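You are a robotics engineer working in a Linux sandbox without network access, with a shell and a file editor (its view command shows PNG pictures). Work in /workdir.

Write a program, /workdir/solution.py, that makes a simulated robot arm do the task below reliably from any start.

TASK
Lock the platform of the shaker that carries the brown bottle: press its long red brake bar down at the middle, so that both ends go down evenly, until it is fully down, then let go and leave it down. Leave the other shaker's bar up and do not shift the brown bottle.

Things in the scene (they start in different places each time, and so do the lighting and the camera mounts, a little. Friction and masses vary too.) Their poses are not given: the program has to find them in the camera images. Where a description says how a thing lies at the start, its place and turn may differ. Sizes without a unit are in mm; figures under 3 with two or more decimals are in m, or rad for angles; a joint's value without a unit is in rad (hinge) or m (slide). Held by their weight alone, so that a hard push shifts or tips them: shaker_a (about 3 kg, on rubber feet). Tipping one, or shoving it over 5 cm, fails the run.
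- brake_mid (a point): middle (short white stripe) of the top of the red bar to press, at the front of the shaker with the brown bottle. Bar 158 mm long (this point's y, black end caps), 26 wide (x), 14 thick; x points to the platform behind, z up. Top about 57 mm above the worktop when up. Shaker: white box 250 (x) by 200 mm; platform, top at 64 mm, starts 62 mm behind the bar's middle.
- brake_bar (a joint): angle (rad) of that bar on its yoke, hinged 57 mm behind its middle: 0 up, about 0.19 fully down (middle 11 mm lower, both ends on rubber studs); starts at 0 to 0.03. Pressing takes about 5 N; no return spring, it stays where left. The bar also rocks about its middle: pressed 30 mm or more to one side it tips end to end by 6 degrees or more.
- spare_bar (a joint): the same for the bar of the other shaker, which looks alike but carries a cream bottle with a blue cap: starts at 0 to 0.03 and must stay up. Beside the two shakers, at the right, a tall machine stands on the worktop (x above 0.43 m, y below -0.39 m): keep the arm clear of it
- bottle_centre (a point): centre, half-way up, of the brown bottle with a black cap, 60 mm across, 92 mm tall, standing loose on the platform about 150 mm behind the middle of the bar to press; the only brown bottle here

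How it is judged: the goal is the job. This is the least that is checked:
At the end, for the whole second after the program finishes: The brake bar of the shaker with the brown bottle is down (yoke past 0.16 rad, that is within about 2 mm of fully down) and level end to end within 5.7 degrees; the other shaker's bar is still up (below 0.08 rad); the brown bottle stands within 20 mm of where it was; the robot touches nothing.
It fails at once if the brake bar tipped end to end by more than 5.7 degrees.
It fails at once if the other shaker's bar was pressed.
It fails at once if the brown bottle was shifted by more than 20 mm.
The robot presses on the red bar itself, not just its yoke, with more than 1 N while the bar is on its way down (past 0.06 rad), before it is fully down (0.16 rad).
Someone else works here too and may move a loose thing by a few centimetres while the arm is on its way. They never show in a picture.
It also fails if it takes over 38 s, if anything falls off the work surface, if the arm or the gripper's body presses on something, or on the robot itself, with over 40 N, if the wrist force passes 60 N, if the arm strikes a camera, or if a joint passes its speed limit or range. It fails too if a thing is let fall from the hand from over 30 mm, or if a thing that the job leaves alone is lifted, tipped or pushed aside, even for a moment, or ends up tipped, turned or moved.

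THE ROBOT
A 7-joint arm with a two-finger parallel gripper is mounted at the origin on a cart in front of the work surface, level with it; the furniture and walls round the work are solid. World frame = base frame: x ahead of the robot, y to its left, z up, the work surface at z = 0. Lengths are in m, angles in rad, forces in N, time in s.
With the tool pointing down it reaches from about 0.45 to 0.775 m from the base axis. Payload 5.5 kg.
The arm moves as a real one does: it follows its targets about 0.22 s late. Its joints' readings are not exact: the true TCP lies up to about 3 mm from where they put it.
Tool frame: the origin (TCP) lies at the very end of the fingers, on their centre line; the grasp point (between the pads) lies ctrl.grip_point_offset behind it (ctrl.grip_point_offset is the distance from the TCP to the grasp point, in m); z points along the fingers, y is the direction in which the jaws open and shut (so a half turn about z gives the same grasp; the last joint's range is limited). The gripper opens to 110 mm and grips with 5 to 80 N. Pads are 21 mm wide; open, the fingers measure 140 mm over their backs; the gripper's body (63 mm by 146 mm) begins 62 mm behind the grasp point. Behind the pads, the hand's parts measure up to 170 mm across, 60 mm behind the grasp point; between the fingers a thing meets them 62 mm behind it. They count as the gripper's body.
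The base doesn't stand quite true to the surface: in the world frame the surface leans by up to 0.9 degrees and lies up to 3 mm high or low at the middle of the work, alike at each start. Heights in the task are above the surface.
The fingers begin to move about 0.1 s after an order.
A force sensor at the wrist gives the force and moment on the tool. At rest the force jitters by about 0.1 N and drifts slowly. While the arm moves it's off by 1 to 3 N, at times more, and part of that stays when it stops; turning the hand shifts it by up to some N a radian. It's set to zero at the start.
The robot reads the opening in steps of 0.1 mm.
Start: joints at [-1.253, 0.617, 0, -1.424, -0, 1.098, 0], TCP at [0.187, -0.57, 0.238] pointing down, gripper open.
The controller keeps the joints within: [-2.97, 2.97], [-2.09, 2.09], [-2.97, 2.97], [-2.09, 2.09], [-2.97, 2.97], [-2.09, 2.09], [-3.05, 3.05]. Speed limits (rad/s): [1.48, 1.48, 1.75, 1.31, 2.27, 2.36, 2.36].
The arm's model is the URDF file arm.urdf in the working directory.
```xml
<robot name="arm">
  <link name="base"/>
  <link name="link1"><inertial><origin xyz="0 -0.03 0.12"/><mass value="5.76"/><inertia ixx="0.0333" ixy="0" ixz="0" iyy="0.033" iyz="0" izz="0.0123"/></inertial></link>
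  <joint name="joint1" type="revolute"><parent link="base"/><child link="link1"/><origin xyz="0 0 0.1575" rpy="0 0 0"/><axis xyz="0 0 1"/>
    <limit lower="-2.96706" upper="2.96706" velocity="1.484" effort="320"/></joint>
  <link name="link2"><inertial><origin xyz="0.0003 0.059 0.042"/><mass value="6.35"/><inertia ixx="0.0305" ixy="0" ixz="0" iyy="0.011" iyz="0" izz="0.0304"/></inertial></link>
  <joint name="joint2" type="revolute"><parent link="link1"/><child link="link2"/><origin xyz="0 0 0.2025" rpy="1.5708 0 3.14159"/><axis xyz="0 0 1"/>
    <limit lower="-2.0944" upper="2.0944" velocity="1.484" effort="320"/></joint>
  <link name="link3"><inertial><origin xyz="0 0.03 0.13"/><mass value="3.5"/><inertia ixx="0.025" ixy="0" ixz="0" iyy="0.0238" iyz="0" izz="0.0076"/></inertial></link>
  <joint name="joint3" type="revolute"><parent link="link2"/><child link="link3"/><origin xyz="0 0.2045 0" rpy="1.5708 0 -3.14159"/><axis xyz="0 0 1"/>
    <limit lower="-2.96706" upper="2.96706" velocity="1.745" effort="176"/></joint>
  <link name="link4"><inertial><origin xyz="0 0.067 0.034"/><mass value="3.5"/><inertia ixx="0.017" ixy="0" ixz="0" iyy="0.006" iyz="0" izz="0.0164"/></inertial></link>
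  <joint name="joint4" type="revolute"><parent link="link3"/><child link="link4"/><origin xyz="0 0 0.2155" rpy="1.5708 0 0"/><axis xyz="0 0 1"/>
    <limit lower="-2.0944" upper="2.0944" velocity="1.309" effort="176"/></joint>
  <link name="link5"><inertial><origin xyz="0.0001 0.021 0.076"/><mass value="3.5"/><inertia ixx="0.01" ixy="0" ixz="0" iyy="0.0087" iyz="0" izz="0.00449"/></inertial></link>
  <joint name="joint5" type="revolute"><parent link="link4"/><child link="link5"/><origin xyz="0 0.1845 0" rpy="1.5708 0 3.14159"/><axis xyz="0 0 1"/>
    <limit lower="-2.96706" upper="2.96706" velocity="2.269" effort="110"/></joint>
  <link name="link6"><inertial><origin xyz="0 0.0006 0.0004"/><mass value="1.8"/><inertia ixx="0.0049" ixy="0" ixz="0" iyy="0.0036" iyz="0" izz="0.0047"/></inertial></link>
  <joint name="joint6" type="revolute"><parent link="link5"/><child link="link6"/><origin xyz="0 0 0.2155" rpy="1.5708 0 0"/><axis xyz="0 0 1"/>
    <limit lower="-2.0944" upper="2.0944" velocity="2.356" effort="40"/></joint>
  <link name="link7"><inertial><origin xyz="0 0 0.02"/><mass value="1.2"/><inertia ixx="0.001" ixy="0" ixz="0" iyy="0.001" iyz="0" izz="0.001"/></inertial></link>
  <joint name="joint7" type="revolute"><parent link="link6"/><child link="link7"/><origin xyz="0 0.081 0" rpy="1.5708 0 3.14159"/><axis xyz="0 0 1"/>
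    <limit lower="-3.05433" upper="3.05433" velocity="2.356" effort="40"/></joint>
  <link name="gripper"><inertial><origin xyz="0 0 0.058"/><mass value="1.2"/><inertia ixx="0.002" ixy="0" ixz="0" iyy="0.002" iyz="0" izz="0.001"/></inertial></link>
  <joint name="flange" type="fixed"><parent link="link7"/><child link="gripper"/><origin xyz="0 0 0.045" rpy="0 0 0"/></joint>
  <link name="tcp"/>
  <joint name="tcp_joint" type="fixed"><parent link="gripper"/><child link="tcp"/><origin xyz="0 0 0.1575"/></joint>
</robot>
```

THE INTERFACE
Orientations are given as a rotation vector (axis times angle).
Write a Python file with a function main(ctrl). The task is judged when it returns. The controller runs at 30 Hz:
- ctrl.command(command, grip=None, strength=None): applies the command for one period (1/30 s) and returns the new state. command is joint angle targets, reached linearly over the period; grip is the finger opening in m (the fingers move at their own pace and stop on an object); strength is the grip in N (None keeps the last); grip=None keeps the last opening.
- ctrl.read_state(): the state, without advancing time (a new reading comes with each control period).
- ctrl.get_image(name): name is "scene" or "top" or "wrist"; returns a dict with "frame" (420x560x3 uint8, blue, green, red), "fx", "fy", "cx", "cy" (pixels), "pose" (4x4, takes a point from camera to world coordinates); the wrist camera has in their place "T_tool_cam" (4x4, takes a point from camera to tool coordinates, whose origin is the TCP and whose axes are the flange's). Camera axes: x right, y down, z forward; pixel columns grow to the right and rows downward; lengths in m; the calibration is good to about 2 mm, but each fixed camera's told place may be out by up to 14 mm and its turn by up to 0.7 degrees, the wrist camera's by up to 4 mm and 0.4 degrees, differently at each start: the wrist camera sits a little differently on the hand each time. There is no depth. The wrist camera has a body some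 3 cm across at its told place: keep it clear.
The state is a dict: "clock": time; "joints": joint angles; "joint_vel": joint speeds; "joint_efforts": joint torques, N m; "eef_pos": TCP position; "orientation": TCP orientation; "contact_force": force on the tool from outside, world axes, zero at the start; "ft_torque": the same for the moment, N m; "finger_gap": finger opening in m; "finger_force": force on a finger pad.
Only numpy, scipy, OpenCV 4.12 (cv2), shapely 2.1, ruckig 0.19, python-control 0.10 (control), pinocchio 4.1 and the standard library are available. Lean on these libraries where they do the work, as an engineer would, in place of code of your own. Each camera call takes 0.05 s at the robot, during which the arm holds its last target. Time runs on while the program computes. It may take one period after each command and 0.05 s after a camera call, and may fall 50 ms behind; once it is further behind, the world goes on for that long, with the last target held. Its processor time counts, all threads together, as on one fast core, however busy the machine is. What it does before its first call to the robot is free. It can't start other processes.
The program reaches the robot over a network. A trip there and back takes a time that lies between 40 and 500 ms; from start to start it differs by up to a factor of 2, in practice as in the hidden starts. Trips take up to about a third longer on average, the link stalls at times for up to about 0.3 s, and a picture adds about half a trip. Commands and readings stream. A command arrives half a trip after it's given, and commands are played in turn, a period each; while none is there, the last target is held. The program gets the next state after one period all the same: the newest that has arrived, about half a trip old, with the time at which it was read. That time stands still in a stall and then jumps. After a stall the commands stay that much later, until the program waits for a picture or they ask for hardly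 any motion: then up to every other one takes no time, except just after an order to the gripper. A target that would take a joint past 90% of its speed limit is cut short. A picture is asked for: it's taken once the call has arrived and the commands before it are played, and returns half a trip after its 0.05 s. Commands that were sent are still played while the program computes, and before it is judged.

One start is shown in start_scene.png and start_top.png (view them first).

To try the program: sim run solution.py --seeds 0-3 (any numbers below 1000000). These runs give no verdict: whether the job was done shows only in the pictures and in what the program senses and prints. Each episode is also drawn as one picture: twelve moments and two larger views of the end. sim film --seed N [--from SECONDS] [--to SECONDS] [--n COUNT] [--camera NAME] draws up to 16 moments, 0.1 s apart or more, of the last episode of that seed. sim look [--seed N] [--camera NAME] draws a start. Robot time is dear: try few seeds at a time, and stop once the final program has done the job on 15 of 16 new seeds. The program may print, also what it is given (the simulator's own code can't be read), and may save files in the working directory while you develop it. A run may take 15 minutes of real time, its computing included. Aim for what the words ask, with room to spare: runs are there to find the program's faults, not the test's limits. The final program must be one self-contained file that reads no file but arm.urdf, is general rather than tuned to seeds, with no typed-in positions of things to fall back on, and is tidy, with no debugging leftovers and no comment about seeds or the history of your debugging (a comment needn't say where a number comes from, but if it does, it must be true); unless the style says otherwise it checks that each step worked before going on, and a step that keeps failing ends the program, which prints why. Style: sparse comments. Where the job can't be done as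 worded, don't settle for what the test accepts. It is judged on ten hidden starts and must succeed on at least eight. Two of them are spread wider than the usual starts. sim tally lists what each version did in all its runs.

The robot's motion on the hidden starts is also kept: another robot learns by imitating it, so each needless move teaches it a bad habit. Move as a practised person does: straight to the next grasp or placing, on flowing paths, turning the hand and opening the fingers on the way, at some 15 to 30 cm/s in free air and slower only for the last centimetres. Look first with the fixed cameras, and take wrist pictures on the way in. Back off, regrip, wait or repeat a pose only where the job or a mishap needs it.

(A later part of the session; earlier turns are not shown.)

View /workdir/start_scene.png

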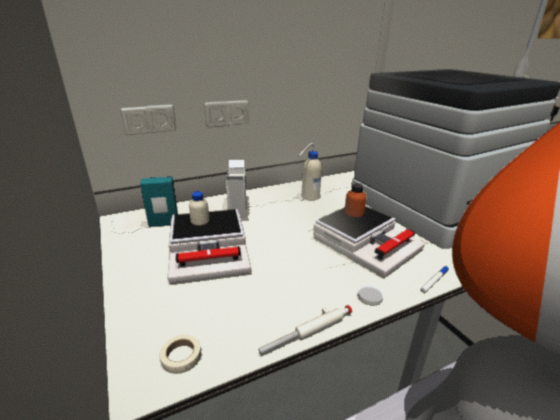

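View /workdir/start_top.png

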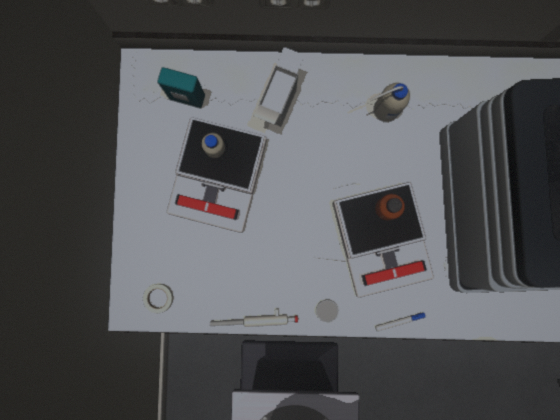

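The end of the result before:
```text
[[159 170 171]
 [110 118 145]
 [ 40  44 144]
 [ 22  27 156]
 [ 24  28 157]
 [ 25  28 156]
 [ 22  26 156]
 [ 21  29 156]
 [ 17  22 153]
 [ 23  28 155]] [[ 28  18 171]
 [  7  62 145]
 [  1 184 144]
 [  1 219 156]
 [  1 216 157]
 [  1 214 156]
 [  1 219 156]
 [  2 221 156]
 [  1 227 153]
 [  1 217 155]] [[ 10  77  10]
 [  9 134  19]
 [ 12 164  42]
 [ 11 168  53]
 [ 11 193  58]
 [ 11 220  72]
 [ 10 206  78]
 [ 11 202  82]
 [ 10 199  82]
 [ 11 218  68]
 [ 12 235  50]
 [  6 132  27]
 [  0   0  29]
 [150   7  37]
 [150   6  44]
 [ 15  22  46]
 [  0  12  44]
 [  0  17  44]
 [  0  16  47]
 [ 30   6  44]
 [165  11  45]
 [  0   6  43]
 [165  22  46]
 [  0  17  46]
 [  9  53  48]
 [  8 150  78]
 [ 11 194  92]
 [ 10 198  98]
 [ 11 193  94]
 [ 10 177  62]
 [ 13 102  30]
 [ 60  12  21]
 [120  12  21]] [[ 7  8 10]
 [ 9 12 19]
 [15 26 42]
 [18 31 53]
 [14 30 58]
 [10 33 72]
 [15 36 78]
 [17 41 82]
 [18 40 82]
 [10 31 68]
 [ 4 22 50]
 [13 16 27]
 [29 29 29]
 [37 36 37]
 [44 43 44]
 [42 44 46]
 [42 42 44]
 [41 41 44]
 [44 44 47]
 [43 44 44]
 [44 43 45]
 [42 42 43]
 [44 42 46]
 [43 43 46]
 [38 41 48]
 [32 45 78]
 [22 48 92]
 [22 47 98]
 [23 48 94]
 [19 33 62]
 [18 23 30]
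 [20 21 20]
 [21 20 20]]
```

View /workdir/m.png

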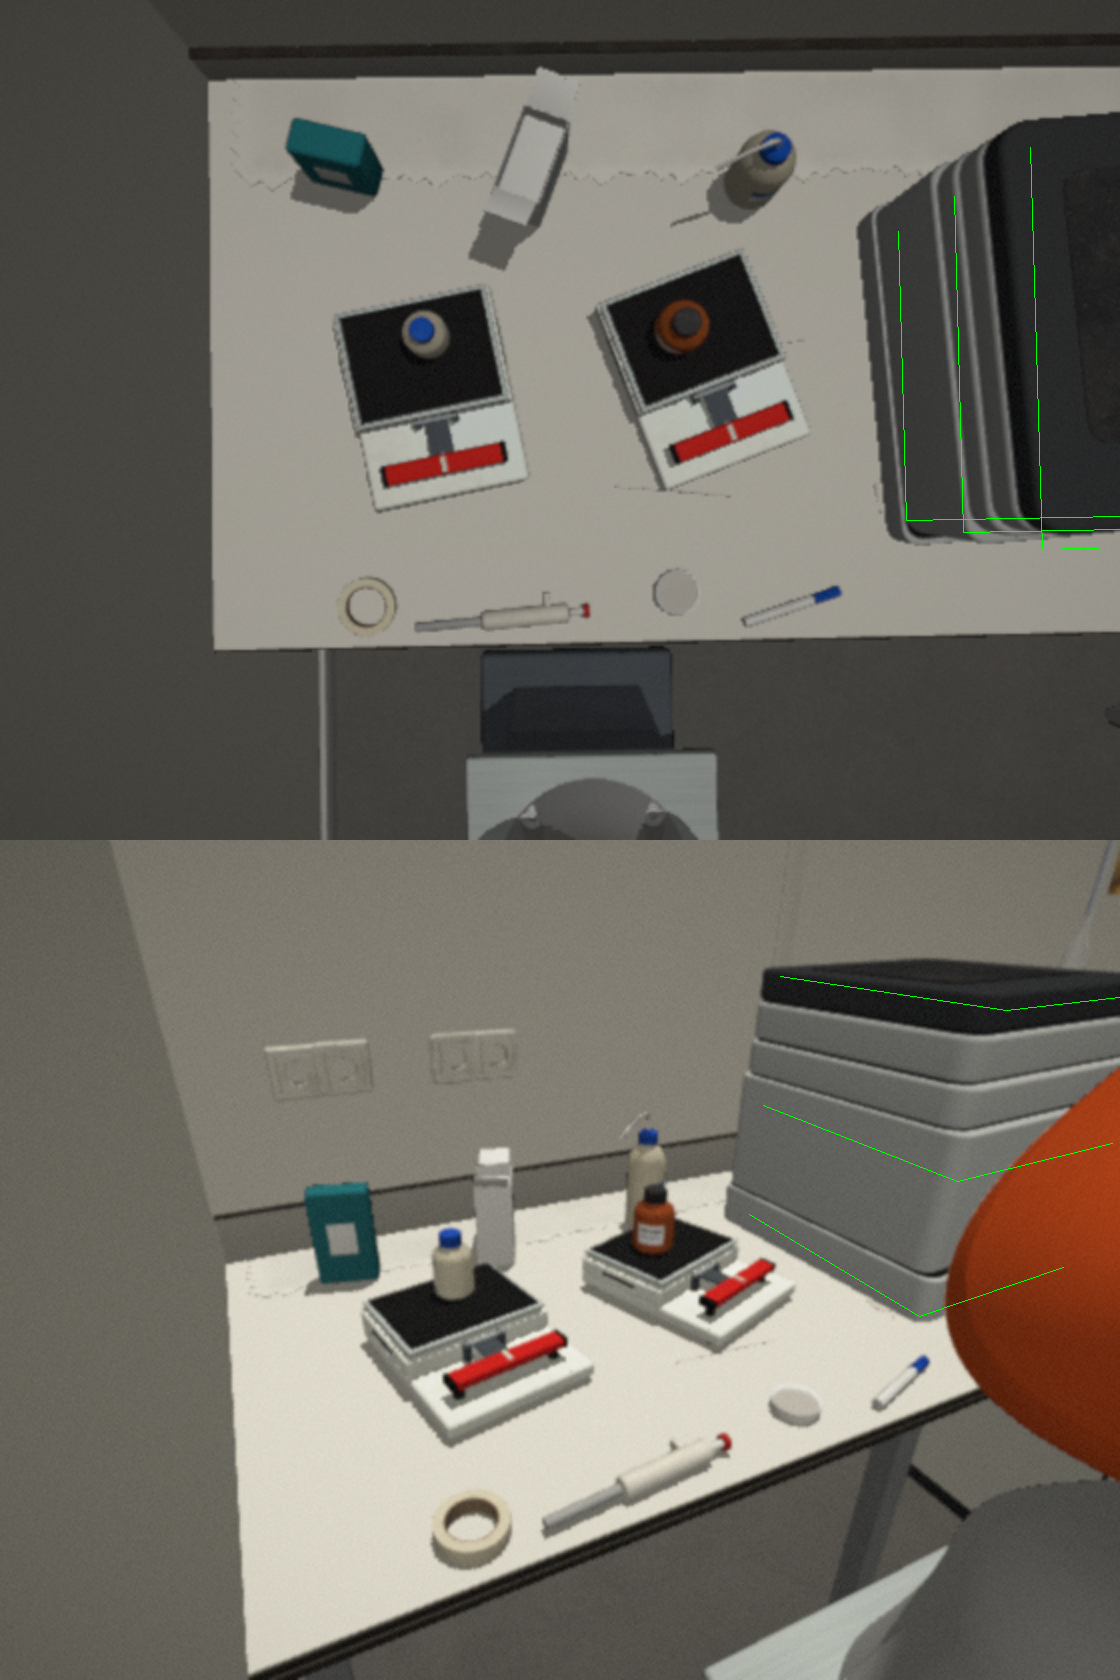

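```bash
cd /workdir; cat > solution.py <<'E'
"""Press down the brake bar of the shaker that carries the brown bottle."""
from dataclasses import dataclass

import cv2
import numpy as np
import pinocchio as pin
from ruckig import InputParameter, Ruckig, Trajectory
from scipy.interpolate import CubicSpline

DT = 1 / 30
UP = np.array([0.0, 0.0, 1.0])
DOWN = -UP

BAR_TOP = 0.057
BAR_WIDTH = 0.026
RED_LENGTH = 0.146
BOTTLE_SHOULDER = 0.13
MACHINE_CORNER = np.array([0.43, -0.39])
MACHINE_BERTH = 0.165

FAR_LOOK = 0.11
NEAR_LOOK = 0.035


class Failure(Exception):
    pass


@dataclass
class Bar:
    mid: np.ndarray
    yaw: float

    @property
    def back(self):
        return np.array([np.cos(self.yaw), np.sin(self.yaw), 0.0])

    @property
    def along(self):
        return np.cross(UP, self.back)


class View:
    def __init__(self, image, pose):
        self.image, self.pose = image, pose
        self.hsv = cv2.cvtColor(cv2.GaussianBlur(image["frame"], (3, 3), 0), cv2.COLOR_BGR2HSV)

    def on_plane(self, mask, z):
        """World points where the rays of the masked pixels meet the height z."""
        v, u = np.nonzero(mask)
        c = self.image
        rays = np.c_[(u - c["cx"]) / c["fx"], (v - c["cy"]) / c["fy"], np.ones(len(u))]
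        rays = rays @ self.pose[:3, :3].T
        return self.pose[:3, 3] + rays * ((z - self.pose[2, 3]) / rays[:, 2:])

    def red(self):
        h, s, v = cv2.split(self.hsv)
        return ((h <= 5) | (h >= 174)) & (s > 130) & (v > 35)

    def brown(self):
        h, s, v = cv2.split(self.hsv)
        return (h >= 7) & (h <= 17) & (s > 140) & (v > 30)


def find_bars(view):
    joined = cv2.dilate(view.red().astype(np.uint8), np.ones((7, 7), np.uint8))
    count, labels = cv2.connectedComponents(joined)
    bars = []
    for label in range(1, count):
        points = view.on_plane((labels == label) & view.red(), BAR_TOP)[:, :2]
        if len(points) < 100:
            continue
        spread, axes = np.linalg.eigh(np.cov(points.T))
        width, length = np.sqrt(12 * spread)
        if abs(length - RED_LENGTH) < 0.03 and width < 1.6 * BAR_WIDTH:
            mid = points.mean(0)
            back = axes[:, 0] * np.sign(axes[0, 0])
            bars.append(Bar(np.r_[mid, BAR_TOP], np.arctan2(back[1], back[0])))
    return bars


def choose_bar(view):
    brown = view.on_plane(view.brown(), BOTTLE_SHOULDER)
    bars = find_bars(view)
    votes = []
    for bar in bars:
        behind, aside = (brown - bar.mid) @ bar.back, (brown - bar.mid) @ bar.along
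        votes.append(np.sum((behind > 0.06) & (behind < 0.23) & (abs(aside) < 0.11)))
    print(bars, votes)
    return bars[int(np.argmax(votes))]


def measure_bar(view, guess):
    points = view.on_plane(view.red(), guess.mid[2])
    points = points[np.linalg.norm(points - guess.mid, axis=1) < 0.15][:, :2]
    centre, size, angle = cv2.minAreaRect(points.astype(np.float32))
    yaw = np.radians(angle) + (np.pi / 2 if size[0] > size[1] else 0)
    yaw = guess.yaw + (yaw - guess.yaw + np.pi / 2) % np.pi - np.pi / 2
    bar = Bar(np.r_[centre, guess.mid[2]], yaw)
    bar.mid -= bar.back * (min(size) - BAR_WIDTH) / 2
    print(bar, size)
    return bar


class Arm:
    def __init__(self, ctrl, model):
        self.ctrl, self.model, self.data = ctrl, model, model.createData()
        self.tcp = model.getFrameId("tcp")
        self.state = ctrl.read_state()
        self.q = np.array(self.state["joints"])
        pose = self.fk(self.q)
        self.pos = pose[:3, 3]
        self.yaw = np.arctan2(-pose[1, 0], -pose[0, 0])
        self.speed = 0.0

    def fk(self, q):
        pin.framesForwardKinematics(self.model, self.data, q)
        return self.data.oMf[self.tcp].homogeneous.copy()

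    def ik(self, pos, yaw):
        goal = pin.rpy.rpyToMatrix(0, np.pi, yaw)
        free = [0, 1, 3, 5, 6]
        q = self.q.copy()
        for _ in range(4):
            pose = self.fk(q)
            error = np.r_[pos - pose[:3, 3], pin.log3(goal @ pose[:3, :3].T)]
            jac = pin.computeFrameJacobian(self.model, self.data, q, self.tcp, pin.LOCAL_WORLD_ALIGNED)
            q[free] += np.linalg.lstsq(jac[:, free], error, rcond=None)[0]
        return q

    def step(self, pos, yaw=None, grip=None):
        self.pos = np.array(pos)
        self.yaw = self.yaw if yaw is None else yaw
        self.q = self.ik(self.pos, self.yaw)
        self.state = self.ctrl.command(self.q, grip=grip)

    def follow(self, points, yaw, top_speed, end_speed, start_dir=None, grip=None):
        points = np.vstack([self.pos, *points])
        knots = np.r_[0, np.cumsum(np.linalg.norm(np.diff(points, axis=0), axis=1))]
        curve = CubicSpline(knots, points, bc_type=("natural" if start_dir is None else (1, start_dir), (1, DOWN)))
        samples = curve(np.linspace(0, knots[-1], 300))
        arc = np.r_[0, np.cumsum(np.linalg.norm(np.diff(samples, axis=0), axis=1))]
        path = CubicSpline(arc, samples)
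        plan = InputParameter(1)
        plan.current_velocity = [self.speed]
        plan.target_position, plan.target_velocity = [arc[-1]], [end_speed]
        plan.max_velocity, plan.max_acceleration, plan.max_jerk = [top_speed], [0.6], [4.0]
        timing = Trajectory(1)
        Ruckig(1).calculate(plan, timing)
        yaw0 = self.yaw
        for t in np.linspace(0, timing.duration, int(np.ceil(timing.duration / DT)) + 1)[1:]:
            s = timing.at_time(t)[0][0]
            u = s / arc[-1]
            self.step(path(s), yaw0 + (yaw - yaw0) * u * u * (3 - 2 * u), grip)
        self.speed = end_speed

    def wrist_view(self):
        before = self.state
        image = self.ctrl.get_image("wrist")
        self.state = after = self.ctrl.read_state()
        span = max(after["clock"] - before["clock"], 0.05)
        share = (span - 0.05) / 1.5 / span
        q = (1 - share) * before["joints"] + share * after["joints"]
        return View(image, self.fk(q) @ image["T_tool_cam"])


def main(ctrl):
    model = pin.buildModelFromUrdf("arm.urdf")
    arm = Arm(ctrl, model)
    top = ctrl.get_image("top")
    bar = choose_bar(View(top, top["pose"]))
    via = np.r_[MACHINE_CORNER * (1 - MACHINE_BERTH / np.linalg.norm(MACHINE_CORNER)), arm.pos[2]]
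    arm.follow([via, bar.mid + FAR_LOOK * UP], bar.yaw, 0.28, 0.08, grip=0.0)
    bar = measure_bar(arm.wrist_view(), bar)
    arm.follow([bar.mid + NEAR_LOOK * UP], bar.yaw, 0.15, 0.03, DOWN)
    bar = measure_bar(arm.wrist_view(), bar)
    arm.follow([bar.mid + 0.015 * UP], bar.yaw, 0.05, 0.01, DOWN)
    for i in range(15): arm.step(arm.pos)
    arm.wrist_view()
    f0 = arm.state["contact_force"][2]
    while arm.pos[2] > 0.03 and arm.state["contact_force"][2] - f0 < 14:
        arm.step(arm.pos + DOWN * 0.005 * DT)
    for i in range(15): arm.step(arm.pos)
    arm.wrist_view()
    for i in range(30): arm.step(arm.pos + UP * 0.045 * DT)
    for i in range(15): arm.step(arm.pos)
    arm.wrist_view()
E
cat > wrap.txt <<'E'

_main = main
def main(ctrl):
    import pickle, time
    log = {'steps': [], 'images': []}
    class W:
        grip_point_offset = ctrl.grip_point_offset
        def read_state(s): return ctrl.read_state()
        def command(s, q, grip=None, strength=None):
            st = ctrl.command(q, grip=grip, strength=strength); log['steps'].append((np.array(q), st)); return st
        def get_image(s, n):
            a = ctrl.read_state(); im = ctrl.get_image(n); log['images'].append((n, im, a, ctrl.read_state(), len(log['steps']))); return im
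    try: _main(W())
    finally:
        fn = 'd/run_%d.pkl' % time.time_ns(); pickle.dump(log, open(fn, 'wb')); print(fn)
E
cat solution.py wrap.txt > dev.py; sim run dev.py --seeds 1-2
```

```text
seed 1: ran (14.74 s)
  peaks (forces smoothed over 0.04 s; joint_speed as a share of its limit): {'wrist_N': 47.37, 'joint_speed': 0.53}
  printed:
    [Bar(mid=array([ 0.54784499, -0.16021228,  0.057     ]), yaw=np.float64(0.3491945200525984)), Bar(mid=array([0.5152818 , 0.19386112, 0.057     ]), yaw=np.float64(0.18821147173452057))] [np.int64(388), np.int64(0)]
    Bar(mid=array([ 0.55133945, -0.17935618,  0.057     ]), yaw=np.float64(0.3459888007858747)) (0.025437500327825546, 0.14333327114582062)
    Bar(mid=array([ 0.55514978, -0.17704046,  0.057     ]), yaw=np.float64(0.3533642922667948)) (0.02624373324215412, 0.14254677295684814)
    d/run_1799213015875963872.pkl
seed 2: ran (15.59 s)
  peaks (forces smoothed over 0.04 s; joint_speed as a share of its limit): {'wrist_N': 51.16, 'joint_speed': 0.46}
  printed:
    [Bar(mid=array([0.57164329, 0.26580326, 0.057     ]), yaw=np.float64(-0.37505018767801557)), Bar(mid=array([ 0.44486276, -0.12318889,  0.057     ]), yaw=np.float64(-0.20887216135840803))] [np.int64(402), np.int64(0)]
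    Bar(mid=array([0.55708317, 0.25653618, 0.057     ]), yaw=np.float64(-0.3794041820628853)) (0.14520882070064545, 0.026259541511535645)
    Bar(mid=array([0.55801774, 0.25866901, 0.057     ]), yaw=np.float64(-0.3859965710252671)) (0.1447087526321411, 0.027049588039517403)
    d/run_1799213016747382541.pkl
seed 1 drawn, picture: /workdir/pics/film_3_1.png
seed 2 drawn, picture: /workdir/pics/film_3_2.png
2 run
```

```bash
cd /workdir; cat > an.py <<'E'
import pickle,glob,sys,numpy as np,cv2,pinocchio as pin
m=pin.buildModelFromUrdf('arm.urdf');d=m.createData()
def fk(q):
    pin.framesForwardKinematics(m,d,q);return d.oMf[m.getFrameId('tcp')].translation.copy()
np.set_printoptions(precision=1,suppress=True,linewidth=200)
def load(k): return pickle.load(open(sorted(glob.glob('d/run*'))[k],'rb'))
def trace(L,a=0,b=None,st=1):
    ims={i[4] for i in L['images']}
    for i,(q,s) in list(enumerate(L['steps']))[a:b]:
        if i in ims: print('--pic')
        if i%st==0: print(i,'%.3f'%s['clock'],fk(q)*1e3,s['eef_pos']*1e3,s['contact_force'],'%.1f'%(s['finger_gap']*1e3))
E
python -c "
from an import *
rows=[]
for k in (0,1):
    L=load(k); rows.append(np.hstack([i[1]['frame'] for i in L['images'] if i[0]=='wrist'][:4]))
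    print([(i[2]['clock'],i[3]['clock'],i[4]) for i in L['images']])
cv2.imwrite('m.png',np.vstack(rows))
L=load(0);n=L['images'][3][4];trace(L,0,n,3);trace(L,n+40,-25)
"
```

View /workdir/m.png

View /workdir/pics/film_3_1.png

```text
[(0.0, 0.1167, 0), (2.8917, 3.075, 83), (3.8083, 3.9917, 105), (5.0167, 5.1917, 136), (11.5583, 11.725, 327), (13.2333, 13.4083, 372)]
[(0.0, 0.1417, 0), (4.175, 4.3667, 121), (5.1083, 5.2917, 143), (6.3333, 6.5417, 174), (12.3333, 12.5417, 348), (14.05, 14.2417, 393)]
--pic
0 0.158 [ 187.5 -570.   237.5] [ 187.5 -570.   237.5] [-0.   0.1 -0. ] 110.6
3 0.258 [ 187.7 -568.5  237.5] [ 187.5 -570.   237.5] [-0.1  0.1 -0. ] 110.6
6 0.350 [ 188.3 -562.2  237.2] [ 187.5 -569.9  237.5] [ 0.  -0.   0.2] 101.4
9 0.458 [ 189.6 -550.1  236.8] [ 187.6 -568.9  237.5] [-0.3 -0.5  0.1] 61.6
12 0.558 [ 191.6 -532.2  236.2] [ 188.  -565.1  237.3] [ 0.5 -0.5  0.5] 20.2
15 0.650 [ 194.6 -508.6  235.4] [ 188.8 -558.2  237.1] [ 0.  -0.8 -0.7] 3.0
18 0.758 [ 198.7 -481.7  234.6] [ 190.4 -544.5  236.7] [-0.  -0.6 -1.5] 0.4
21 0.858 [ 204.1 -454.6  233.9] [ 192.9 -526.2  236.1] [-1.1 -0.8 -1. ] 0.4
24 0.958 [ 210.9 -427.7  233.5] [ 196.4 -503.4  235.6] [ 1.  -0.8 -1.1] 0.4
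27 1.058 [ 219.7 -401.5  233.2] [ 201.  -478.2  235. ] [-1.6 -0.7  0.7] 0.4
30 1.158 [ 230.5 -376.   233.3] [ 206.9 -452.   234.4] [-1.5 -0.7 -1.6] 0.4
33 1.258 [ 243.8 -351.7  233.6] [ 214.3 -425.6  234. ] [-0.2  1.2 -0.4] 0.4
36 1.358 [ 259.3 -328.8  234.3] [ 223.6 -399.7  233.8] [0.4 0.6 0.7] 0.4
39 1.458 [ 277.1 -307.6  235.3] [ 234.9 -374.7  233.8] [ 0.3  2.1 -1.3] 0.4
42 1.550 [ 296.9 -288.3  236.7] [ 247.2 -352.7  234.1] [-0.7  1.5  0. ] 0.4
45 1.650 [ 318.4 -270.9  238.3] [ 262.1 -330.7  234.7] [-1.1  2.6 -0.6] 0.4
48 1.758 [ 341.1 -255.2  240. ] [ 279.6 -309.6  235.7] [-1.6  0.4 -0.1] 0.4
51 1.850 [ 364.7 -240.7  241.5] [ 296.7 -292.8  236.8] [0.4 1.4 2.7] 0.4
54 1.958 [ 388.9 -227.3  242.5] [ 319.  -274.3  238.4] [-0.1  1.1 -0.4] 0.4
57 2.058 [ 413.6 -214.8  242.6] [ 341.  -258.6  239.9] [-1.4  1.   0.1] 0.4
60 2.158 [ 438.6 -203.   241.6] [ 364.2 -244.1  241.3] [ 1.1  1.8 -0.8] 0.4
63 2.250 [ 463.8 -192.   238.8] [ 386.  -231.7  242.1] [ 2.   1.5 -0.7] 0.4
66 2.358 [ 489.  -181.7  233.4] [ 412.5 -217.9  242.2] [-0.1  1.   0.9] 0.4
69 2.450 [ 513.  -172.4  223.8] [ 435.3 -207.   241.1] [-0.1 -0.6  0.7] 0.4
72 2.558 [ 532.4 -165.5  209.1] [ 462.5 -194.9  237.9] [ 0.3  1.9 -0.7] 0.4
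75 2.658 [ 543.  -161.8  192.6] [ 487.2 -184.5  232. ] [0.9 1.  2.6] 0.4
78 2.758 [ 546.9 -160.5  179. ] [ 509.7 -175.5  222. ] [0.5 0.7 2.9] 0.4
81 2.850 [ 547.8 -160.2  169.7] [ 525.7 -169.1  209.8] [2.3 1.  0.4] 0.4
--pic
84 3.142 [ 547.9 -160.5  161.6] [ 545.7 -161.1  174.9] [ 0.6  1.1 -1. ] 0.4
87 3.250 [ 548.2 -162.3  151.2] [ 547.  -160.5  169.9] [ 0.8  1.2 -0.4] 0.4
90 3.350 [ 549.  -166.6  137.8] [ 547.6 -160.6  165.2] [-0.6  0.4  0.3] 0.4
93 3.450 [ 550.  -171.9  124. ] [ 548.1 -161.5  158. ] [0.1 1.3 1.5] 0.4
96 3.550 [ 550.8 -176.5  110.5] [ 548.7 -164.1  147.6] [ 0.   1.5 -0.1] 0.4
99 3.642 [ 551.2 -178.8   99.8] [ 549.4 -167.7  136.5] [ 0.9  0.5 -1.1] 0.4
102 3.750 [ 551.3 -179.3   94.2] [ 550.3 -172.4  122.6] [ 1.6  0.8 -0.4] 0.4
--pic
105 4.025 [ 551.4 -179.3   91. ] [ 551.2 -178.5   97.5] [-0.8  0.7 -1.1] 0.4
108 4.125 [ 551.9 -179.    87. ] [ 551.2 -179.    94.3] [ 0.2  0.4 -0.5] 0.4
111 4.225 [ 553.2 -178.3   82.3] [ 551.4 -179.2   92.3] [ 0.2  0.3 -0.2] 0.4
114 4.317 [ 554.4 -177.5   77.7] [ 551.7 -179.1   89.7] [0.4 0.5 0.1] 0.4
117 4.425 [ 555.1 -177.1   73.6] [ 552.5 -178.7   85.6] [-0.  -0.2  0.5] 0.4
120 4.525 [ 555.1 -177.    72. ] [ 553.5 -178.    81.3] [ 1.  1. -0.] 0.4
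123 4.617 [ 555.1 -177.    72. ] [ 554.3 -177.6   77.5] [0.3 0.6 0. ] 0.4
126 4.725 [ 555.1 -177.    72. ] [ 554.8 -177.2   74.4] [ 0.3  0.8 -0.2] 0.4
129 4.817 [ 555.1 -177.    72. ] [ 555.  -177.1   73.1] [ 0.4  0.9 -0. ] 0.4
132 4.917 [ 555.1 -177.    72. ] [ 555.1 -177.1   72.5] [0.2 0.6 0.1] 0.4
135 5.017 [ 555.1 -177.    72. ] [ 555.1 -177.1   72.2] [0.2 0.4 0.3] 0.4
176 6.558 [ 555.1 -177.    65.2] [ 555.2 -177.    66.6] [ 0.3  0.9 -0. ] 0.4
177 6.592 [ 555.1 -177.    65. ] [ 555.2 -177.    66.5] [ 0.3  0.8 -0. ] 0.4
178 6.617 [ 555.1 -177.    64.8] [ 555.2 -177.    66.3] [ 0.2  0.8 -0.1] 0.4
179 6.658 [ 555.1 -177.    64.7] [ 555.2 -177.    66.1] [ 0.2  0.7 -0. ] 0.4
180 6.683 [ 555.1 -177.    64.5] [ 555.2 -177.    66. ] [0.  0.7 0.1] 0.4
181 6.725 [ 555.1 -177.    64.3] [ 555.2 -177.    65.8] [0.2 0.6 0.4] 0.4
182 6.758 [ 555.1 -177.    64.2] [ 555.2 -177.    65.6] [0.2 0.7 0.2] 0.4
183 6.792 [ 555.1 -177.    64. ] [ 555.2 -177.    65.5] [ 0.3  0.8 -0.1] 0.4
184 6.817 [ 555.1 -177.    63.8] [ 555.2 -177.    65.3] [ 0.3  0.9 -0.1] 0.4
185 6.858 [ 555.1 -177.    63.7] [ 555.2 -177.    65.1] [0.4 1.2 0. ] 0.4
186 6.892 [ 555.1 -177.    63.5] [ 555.2 -177.    65. ] [0.3 0.7 0. ] 0.4
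187 6.925 [ 555.1 -177.    63.3] [ 555.2 -177.    64.8] [0.2 1.  0.1] 0.4
188 6.958 [ 555.1 -177.    63.2] [ 555.2 -177.    64.6] [0.2 1.1 0.3] 0.4
189 6.992 [ 555.1 -177.    63. ] [ 555.2 -177.    64.5] [0.6 0.9 0.2] 0.4
190 7.025 [ 555.1 -177.    62.8] [ 555.2 -177.    64.3] [0.4 0.8 0.3] 0.4
191 7.058 [ 555.1 -177.    62.7] [ 555.2 -177.    64.1] [ 0.6  0.6 -0.1] 0.4
192 7.092 [ 555.1 -177.    62.5] [ 555.2 -177.    64. ] [0.4 0.7 0.1] 0.4
193 7.125 [ 555.1 -177.    62.3] [ 555.2 -177.    63.8] [0.2 0.8 0.5] 0.4
194 7.150 [ 555.1 -177.    62.2] [ 555.2 -177.    63.7] [0.2 0.8 0.2] 0.4
195 7.183 [ 555.1 -177.    62. ] [ 555.2 -177.    63.5] [-0.1  0.6 -0.1] 0.4
196 7.225 [ 555.1 -177.    61.8] [ 555.2 -177.    63.3] [ 0.2  0.3 -0.1] 0.4
197 7.250 [ 555.1 -177.    61.7] [ 555.2 -177.    63.2] [0.  0.5 0. ] 0.4
198 7.292 [ 555.1 -177.    61.5] [ 555.2 -177.    63. ] [0.1 0.3 0.1] 0.4
199 7.325 [ 555.1 -177.    61.3] [ 555.2 -177.    62.8] [-0.   0.4  0.2] 0.4
200 7.350 [ 555.1 -177.    61.2] [ 555.2 -177.    62.7] [-0.2  0.3  0.3] 0.4
201 7.392 [ 555.1 -177.    61. ] [ 555.2 -177.    62.5] [-0.   0.2  0.1] 0.4
202 7.425 [ 555.1 -177.    60.8] [ 555.2 -177.    62.3] [-0.2  0.4  0.3] 0.4
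203 7.450 [ 555.1 -177.    60.7] [ 555.2 -177.    62.2] [-0.   0.6  0.3] 0.4
204 7.483 [ 555.1 -177.    60.5] [ 555.2 -177.    62. ] [-0.1  0.6  0.2] 0.4
205 7.525 [ 555.1 -177.    60.3] [ 555.2 -177.    61.8] [-0.3  0.6  0.1] 0.4
206 7.550 [ 555.1 -177.    60.2] [ 555.2 -177.    61.7] [-0.2  0.5  0.1] 0.4
207 7.592 [ 555.1 -177.    60. ] [ 555.2 -177.    61.5] [-0.1  0.6  0.1] 0.4
208 7.625 [ 555.1 -177.    59.8] [ 555.2 -177.    61.3] [-0.   0.7  0. ] 0.4
209 7.658 [ 555.1 -177.    59.7] [ 555.2 -177.    61.1] [-0.1  0.4  0.2] 0.4
210 7.692 [ 555.1 -177.    59.5] [ 555.2 -177.    61. ] [0.1 0.5 0.1] 0.4
211 7.725 [ 555.1 -177.    59.3] [ 555.2 -177.    60.8] [0.4 0.6 0.2] 0.4
212 7.758 [ 555.1 -177.    59.2] [ 555.2 -177.    60.6] [0.4 0.3 0.6] 0.4
213 7.792 [ 555.1 -177.    59. ] [ 555.2 -177.    60.5] [0.2 0.4 0.5] 0.4
214 7.825 [ 555.1 -177.    58.8] [ 555.2 -177.    60.3] [0.2 0.9 0.7] 0.4
215 7.858 [ 555.1 -177.    58.7] [ 555.2 -177.    60.1] [0.3 0.6 0.2] 0.4
216 7.883 [ 555.1 -177.    58.5] [ 555.2 -177.    60. ] [0.3 0.6 0.2] 0.4
217 7.925 [ 555.1 -177.    58.3] [ 555.2 -177.    59.8] [0.1 0.4 0.3] 0.4
218 7.958 [ 555.1 -177.    58.2] [ 555.2 -177.    59.6] [0.5 0.4 0.3] 0.4
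219 7.992 [ 555.1 -177.    58. ] [ 555.2 -177.    59.5] [0.5 0.5 0.7] 0.4
220 8.025 [ 555.1 -177.    57.8] [ 555.2 -177.    59.3] [0.4 0.7 0.3] 0.4
221 8.050 [ 555.1 -177.    57.7] [ 555.2 -177.    59.2] [0.2 0.7 0.2] 0.4
222 8.092 [ 555.1 -177.    57.5] [ 555.2 -177.    59. ] [0.3 0.6 0.5] 0.4
223 8.125 [ 555.1 -177.    57.3] [ 555.2 -177.    58.8] [0.6 0.6 0.4] 0.4
224 8.158 [ 555.1 -177.    57.2] [ 555.2 -177.    58.6] [0.6 0.7 0.3] 0.4
225 8.192 [ 555.1 -177.    57. ] [ 555.2 -177.    58.5] [0.4 0.9 0.2] 0.4
226 8.225 [ 555.1 -177.    56.8] [ 555.2 -177.    58.3] [0.2 0.8 0.3] 0.4
227 8.258 [ 555.1 -177.    56.7] [ 555.2 -177.    58.1] [0.1 0.6 0.3] 0.4
228 8.292 [ 555.1 -177.    56.5] [ 555.2 -177.    58. ] [-0.   0.7  0.5] 0.4
229 8.325 [ 555.1 -177.    56.3] [ 555.2 -177.    57.8] [0.1 0.7 0.3] 0.4
230 8.358 [ 555.1 -177.    56.2] [ 555.2 -177.    57.6] [0.1 0.4 0.2] 0.4
231 8.392 [ 555.1 -177.    56. ] [ 555.2 -177.    57.5] [0.1 0.5 0.3] 0.4
232 8.425 [ 555.1 -177.    55.8] [ 555.2 -177.    57.3] [0.  0.5 0.3] 0.4
233 8.458 [ 555.1 -177.    55.7] [ 555.2 -177.    57.1] [0.  0.7 0.1] 0.4
234 8.492 [ 555.1 -177.    55.5] [ 555.2 -177.    57. ] [0.3 0.7 0.1] 0.4
235 8.517 [ 555.1 -177.    55.3] [ 555.2 -177.    56.8] [-0.2  0.7  0.4] 0.4
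236 8.550 [ 555.1 -177.    55.2] [ 555.2 -177.    56.7] [-0.   0.8  0.3] 0.4
237 8.592 [ 555.1 -177.    55. ] [ 555.2 -177.    56.5] [0.  0.8 0.1] 0.4
238 8.625 [ 555.1 -177.    54.8] [ 555.2 -177.    56.3] [0.1 0.8 0.3] 0.4
239 8.650 [ 555.1 -177.    54.7] [ 555.2 -177.    56.2] [-0.1  0.7  0.2] 0.4
240 8.692 [ 555.1 -177.    54.5] [ 555.2 -177.    56. ] [-0.1  0.6  0. ] 0.4
241 8.725 [ 555.1 -177.    54.3] [ 555.2 -177.    55.8] [0.1 0.7 0. ] 0.4
242 8.758 [ 555.1 -177.    54.2] [ 555.2 -177.    55.6] [0.2 0.7 0.2] 0.4
243 8.792 [ 555.1 -177.    54. ] [ 555.2 -177.    55.5] [0.2 0.9 0.1] 0.4
244 8.825 [ 555.1 -177.    53.8] [ 555.2 -177.    55.3] [-0.   0.6  0.3] 0.4
245 8.850 [ 555.1 -177.    53.7] [ 555.2 -177.    55.2] [0.1 0.6 0.3] 0.4
246 8.883 [ 555.1 -177.    53.5] [ 555.2 -177.    55. ] [-0.1  0.6  0.4] 0.4
247 8.917 [ 555.1 -177.    53.3] [ 555.2 -177.    54.8] [-0.4  0.8  0.3] 0.4
248 8.958 [ 555.1 -177.    53.2] [ 555.2 -177.    54.6] [-0.3  0.8  0.1] 0.4
249 8.992 [ 555.1 -177.    53. ] [ 555.2 -177.    54.5] [-0.   0.8 -0. ] 0.4
250 9.017 [ 555.1 -177.    52.8] [ 555.2 -177.    54.3] [ 0.   0.6 -0.2] 0.4
251 9.050 [ 555.1 -177.    52.7] [ 555.2 -177.    54.2] [0.3 0.7 0. ] 0.4
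252 9.092 [ 555.1 -177.    52.5] [ 555.2 -177.    54. ] [ 0.1  0.5 -0. ] 0.4
253 9.125 [ 555.1 -177.    52.3] [ 555.2 -177.    53.8] [-0.1  0.6  0.2] 0.4
254 9.158 [ 555.1 -177.    52.2] [ 555.2 -177.    53.6] [0.2 0.4 0.4] 0.4
255 9.183 [ 555.1 -177.    52. ] [ 555.2 -177.    53.5] [0.3 0.5 0.3] 0.4
256 9.225 [ 555.1 -177.    51.8] [ 555.2 -177.    53.3] [0.5 0.6 0.3] 0.4
257 9.258 [ 555.1 -177.    51.7] [ 555.2 -177.    53.1] [0.2 0.7 0.3] 0.4
258 9.292 [ 555.1 -177.    51.5] [ 555.2 -177.    53. ] [0.1 1.1 0.1] 0.4
259 9.317 [ 555.1 -177.    51.3] [ 555.2 -177.    52.8] [0.1 0.9 0.1] 0.4
260 9.350 [ 555.1 -177.    51.2] [ 555.2 -177.    52.7] [-0.   0.7  0.5] 0.4
261 9.383 [ 555.1 -177.    51. ] [ 555.2 -177.    52.5] [-0.8  1.4  1.9] 0.4
262 9.417 [ 555.1 -177.    50.8] [ 555.2 -177.    52.4] [-1.6  1.5  5.9] 0.4
263 9.458 [ 555.1 -177.    50.7] [ 555.2 -177.    52.2] [-2.   1.3  5.8] 0.4
264 9.492 [ 555.1 -177.    50.5] [ 555.1 -177.    52.1] [-2.3  1.3  6. ] 0.4
265 9.525 [ 555.1 -177.    50.3] [ 555.1 -177.    51.9] [-2.6  1.2  6.2] 0.4
266 9.550 [ 555.1 -177.    50.2] [ 555.1 -177.    51.8] [-2.6  1.4  6.4] 0.4
267 9.592 [ 555.1 -177.    50. ] [ 555.1 -177.1   51.6] [-3.   1.3  6.6] 0.4
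268 9.625 [ 555.1 -177.    49.8] [ 555.1 -177.1   51.4] [-3.2  0.9  6.7] 0.4
269 9.658 [ 555.1 -177.    49.7] [ 555.  -177.1   51.2] [-3.4  0.8  6.6] 0.4
270 9.692 [ 555.1 -177.    49.5] [ 555.  -177.1   51.1] [-3.2  1.   6.7] 0.4
271 9.725 [ 555.1 -177.    49.3] [ 555.  -177.1   50.9] [-3.5  0.7  6.6] 0.4
272 9.758 [ 555.1 -177.    49.2] [ 555.  -177.1   50.7] [-4.   0.8  6.9] 0.4
273 9.792 [ 555.1 -177.    49. ] [ 555.  -177.1   50.5] [-4.4  0.5  6.9] 0.4
274 9.817 [ 555.1 -177.    48.8] [ 555.  -177.1   50.4] [-4.4  0.6  6.8] 0.4
275 9.850 [ 555.1 -177.    48.7] [ 554.9 -177.1   50.2] [-4.7  0.5  6.7] 0.4
276 9.892 [ 555.1 -177.    48.5] [ 554.9 -177.1   50. ] [-4.9  0.3  6.5] 0.4
277 9.925 [ 555.1 -177.    48.3] [ 554.9 -177.1   49.9] [-5.3  0.4  6.5] 0.4
278 9.950 [ 555.1 -177.    48.2] [ 554.9 -177.1   49.7] [-5.3  0.3  6.3] 0.4
279 9.992 [ 555.1 -177.    48. ] [ 554.9 -177.1   49.5] [-5.5  0.1  6.1] 0.4
280 10.025 [ 555.1 -177.    47.8] [ 554.9 -177.1   49.3] [-5.4  0.1  6.3] 0.4
281 10.058 [ 555.1 -177.    47.7] [ 554.8 -177.1   49.2] [-5.4  0.2  6.5] 0.4
282 10.092 [ 555.1 -177.    47.5] [ 554.8 -177.1   49. ] [-5.4  0.1  6.5] 0.4
283 10.125 [ 555.1 -177.    47.3] [ 554.8 -177.1   48.8] [-5.6 -0.   6.8] 0.4
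284 10.158 [ 555.1 -177.    47.2] [ 554.8 -177.1   48.7] [-3.9  0.   6.2] 0.4
285 10.192 [ 555.1 -177.    47. ] [ 554.9 -177.1   48.5] [-5.1  0.2  6.7] 0.4
286 10.225 [ 555.1 -177.    46.8] [ 554.8 -177.1   48.3] [-5.2 -0.2  6.4] 0.4
287 10.258 [ 555.1 -177.    46.7] [ 554.8 -177.1   48.2] [-5.3 -0.2  6.5] 0.4
288 10.292 [ 555.1 -177.    46.5] [ 554.8 -177.1   48. ] [-5.2 -0.4  6.4] 0.4
289 10.325 [ 555.1 -177.    46.3] [ 554.8 -177.1   47.8] [-5.6 -0.4  6.5] 0.4
290 10.350 [ 555.1 -177.    46.2] [ 554.8 -177.1   47.7] [-5.8 -0.4  6.6] 0.4
291 10.383 [ 555.1 -177.    46. ] [ 554.8 -177.1   47.5] [-5.8 -0.3  6.5] 0.4
292 10.417 [ 555.1 -177.    45.8] [ 554.8 -177.1   47.4] [-6.  -0.2  6.4] 0.4
293 10.458 [ 555.1 -177.    45.7] [ 554.8 -177.1   47.1] [-6.  -0.2  6.6] 0.4
294 10.492 [ 555.1 -177.    45.5] [ 554.7 -177.1   47. ] [-5.9 -0.2  6.5] 0.4
295 10.525 [ 555.1 -177.    45.3] [ 554.7 -177.1   46.8] [-6.3 -0.2  6.4] 0.4
296 10.558 [ 555.1 -177.    45.2] [ 554.7 -177.1   46.6] [-6.3 -0.3  6.1] 0.4
297 10.583 [ 555.1 -177.    45. ] [ 554.7 -177.1   46.5] [-6.2 -0.   6.3] 0.4
298 10.625 [ 555.1 -177.    44.8] [ 554.7 -177.1   46.3] [-6.1 -0.3  5.9] 0.4
299 10.658 [ 555.1 -177.    44.7] [ 554.7 -177.1   46.1] [-6.5 -0.3  6.2] 0.4
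300 10.683 [ 555.1 -177.    44.5] [ 554.7 -177.1   46. ] [-6.7 -0.5  6.2] 0.4
301 10.717 [ 555.1 -177.    44.3] [ 554.7 -177.1   45.8] [-6.7 -0.5  6.2] 0.4
302 10.758 [ 555.1 -177.    44.2] [ 554.7 -177.2   45.6] [-6.8 -0.4  5.9] 0.4
303 10.783 [ 555.1 -177.    44. ] [ 554.7 -177.2   45.5] [-6.6 -0.1  6.1] 0.4
304 10.825 [ 555.1 -177.    43.8] [ 554.7 -177.2   45.3] [-6.8 -0.2  6.2] 0.4
305 10.858 [ 555.1 -177.    43.7] [ 554.7 -177.2   45.1] [-6.7 -0.4  6.6] 0.4
306 10.892 [ 555.1 -177.    43.5] [ 554.7 -177.2   45. ] [-6.7 -0.7  6.7] 0.4
307 10.925 [ 555.1 -177.    43.3] [ 554.7 -177.2   44.8] [-6.7 -1.1  7. ] 0.4
308 10.958 [ 555.1 -177.    43.2] [ 554.7 -177.2   44.6] [-7.3 -0.9  8.9] 0.4
309 10.992 [ 555.1 -177.    43. ] [ 554.7 -177.2   44.5] [-8.  -0.9 11.6] 0.4
310 11.025 [ 555.1 -177.    42.8] [ 554.7 -177.2   44.4] [-9.  -0.6 14.4] 0.4
311 11.050 [ 555.1 -177.    42.7] [ 554.7 -177.2   44.3] [-9.7 -0.4 16.8] 0.4
312 11.083 [ 555.1 -177.    42.7] [ 554.7 -177.2   44.2] [-10.8  -0.1  20. ] 0.4
313 11.125 [ 555.1 -177.    42.7] [ 554.7 -177.3   44.1] [-11.7   0.1  23.5] 0.4
314 11.158 [ 555.1 -177.    42.7] [ 554.7 -177.3   44. ] [-12.7   0.2  26.7] 0.4
315 11.183 [ 555.1 -177.    42.7] [ 554.7 -177.3   43.9] [-13.6   0.5  29.5] 0.4
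316 11.225 [ 555.1 -177.    42.7] [ 554.8 -177.3   43.8] [-14.9   0.6  33.3] 0.4
317 11.258 [ 555.1 -177.    42.7] [ 554.8 -177.3   43.8] [-15.5   0.9  35.8] 0.4
318 11.283 [ 555.1 -177.    42.7] [ 554.8 -177.3   43.7] [-16.    0.8  37.2] 0.4
319 11.325 [ 555.1 -177.    42.7] [ 554.8 -177.3   43.7] [-16.6   1.1  39.1] 0.4
320 11.358 [ 555.1 -177.    42.7] [ 554.8 -177.3   43.6] [-17.    1.2  40.4] 0.4
321 11.392 [ 555.1 -177.    42.7] [ 554.8 -177.3   43.6] [-17.2   1.2  41. ] 0.4
322 11.417 [ 555.1 -177.    42.7] [ 554.8 -177.3   43.6] [-17.5   1.3  41.5] 0.4
323 11.458 [ 555.1 -177.    42.7] [ 554.8 -177.3   43.6] [-17.8   1.3  42.3] 0.4
324 11.483 [ 555.1 -177.    42.7] [ 554.8 -177.3   43.6] [-17.8   1.3  42.5] 0.4
325 11.525 [ 555.1 -177.    42.7] [ 554.8 -177.3   43.6] [-18.    1.4  42.7] 0.4
326 11.558 [ 555.1 -177.    42.7] [ 554.8 -177.3   43.6] [-18.    1.4  43. ] 0.4
--pic
327 11.758 [ 555.1 -177.    44.2] [ 554.8 -177.3   43.5] [-18.1   1.4  43.4] 0.4
328 11.800 [ 555.1 -177.    45.7] [ 554.8 -177.3   43.5] [-18.2   1.3  43.5] 0.4
329 11.833 [ 555.1 -177.    47.2] [ 554.8 -177.3   43.5] [-18.2   1.4  43.5] 0.4
330 11.858 [ 555.1 -177.    48.7] [ 554.8 -177.3   43.5] [-18.1   1.4  43.4] 0.4
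331 11.900 [ 555.1 -177.    50.2] [ 554.8 -177.3   43.6] [-17.1   1.2  38.2] 0.4
332 11.933 [ 555.1 -177.    51.7] [ 554.7 -177.3   43.8] [-14.3   0.1  27.9] 0.4
333 11.967 [ 555.1 -177.    53.2] [ 554.7 -177.3   44.2] [-10.3  -1.1  13.9] 0.4
334 12.000 [ 555.1 -177.    54.7] [ 554.7 -177.2   44.6] [-2.8 -0.9  0.8] 0.4
335 12.033 [ 555.1 -177.    56.2] [ 554.9 -177.2   45.4] [ 1.   0.3 -0.4] 0.4
336 12.058 [ 555.1 -177.    57.7] [ 555.1 -177.1   46.1] [ 0.6  0.7 -0.1] 0.4
337 12.100 [ 555.1 -177.    59.2] [ 555.1 -177.    47.4] [ 0.8  1.  -0.8] 0.4
338 12.133 [ 555.1 -177.    60.7] [ 555.1 -177.    48.6] [ 0.3  0.7 -0.4] 0.4
339 12.167 [ 555.1 -177.    62.2] [ 555.1 -177.    49.9] [ 0.3  1.1 -0.7] 0.4
340 12.200 [ 555.1 -177.    63.7] [ 555.2 -177.    51.2] [0.1 1.1 0.2] 0.4
341 12.233 [ 555.1 -177.    65.2] [ 555.2 -177.    52.5] [-0.2  1.4  0.2] 0.4
342 12.258 [ 555.1 -177.    66.7] [ 555.2 -177.    53.6] [0.1 1.2 0.1] 0.4
343 12.300 [ 555.1 -177.    68.2] [ 555.2 -177.    55.3] [0.6 0.6 0.5] 0.4
344 12.325 [ 555.1 -177.    69.7] [ 555.2 -177.    56.4] [ 0.6  0.1 -0.4] 0.4
345 12.367 [ 555.1 -177.    71.2] [ 555.2 -177.    58.2] [-0.1  0.3 -0.4] 0.4
346 12.400 [ 555.1 -177.    72.7] [ 555.2 -177.    59.7] [0.4 0.3 0.4] 0.4
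```

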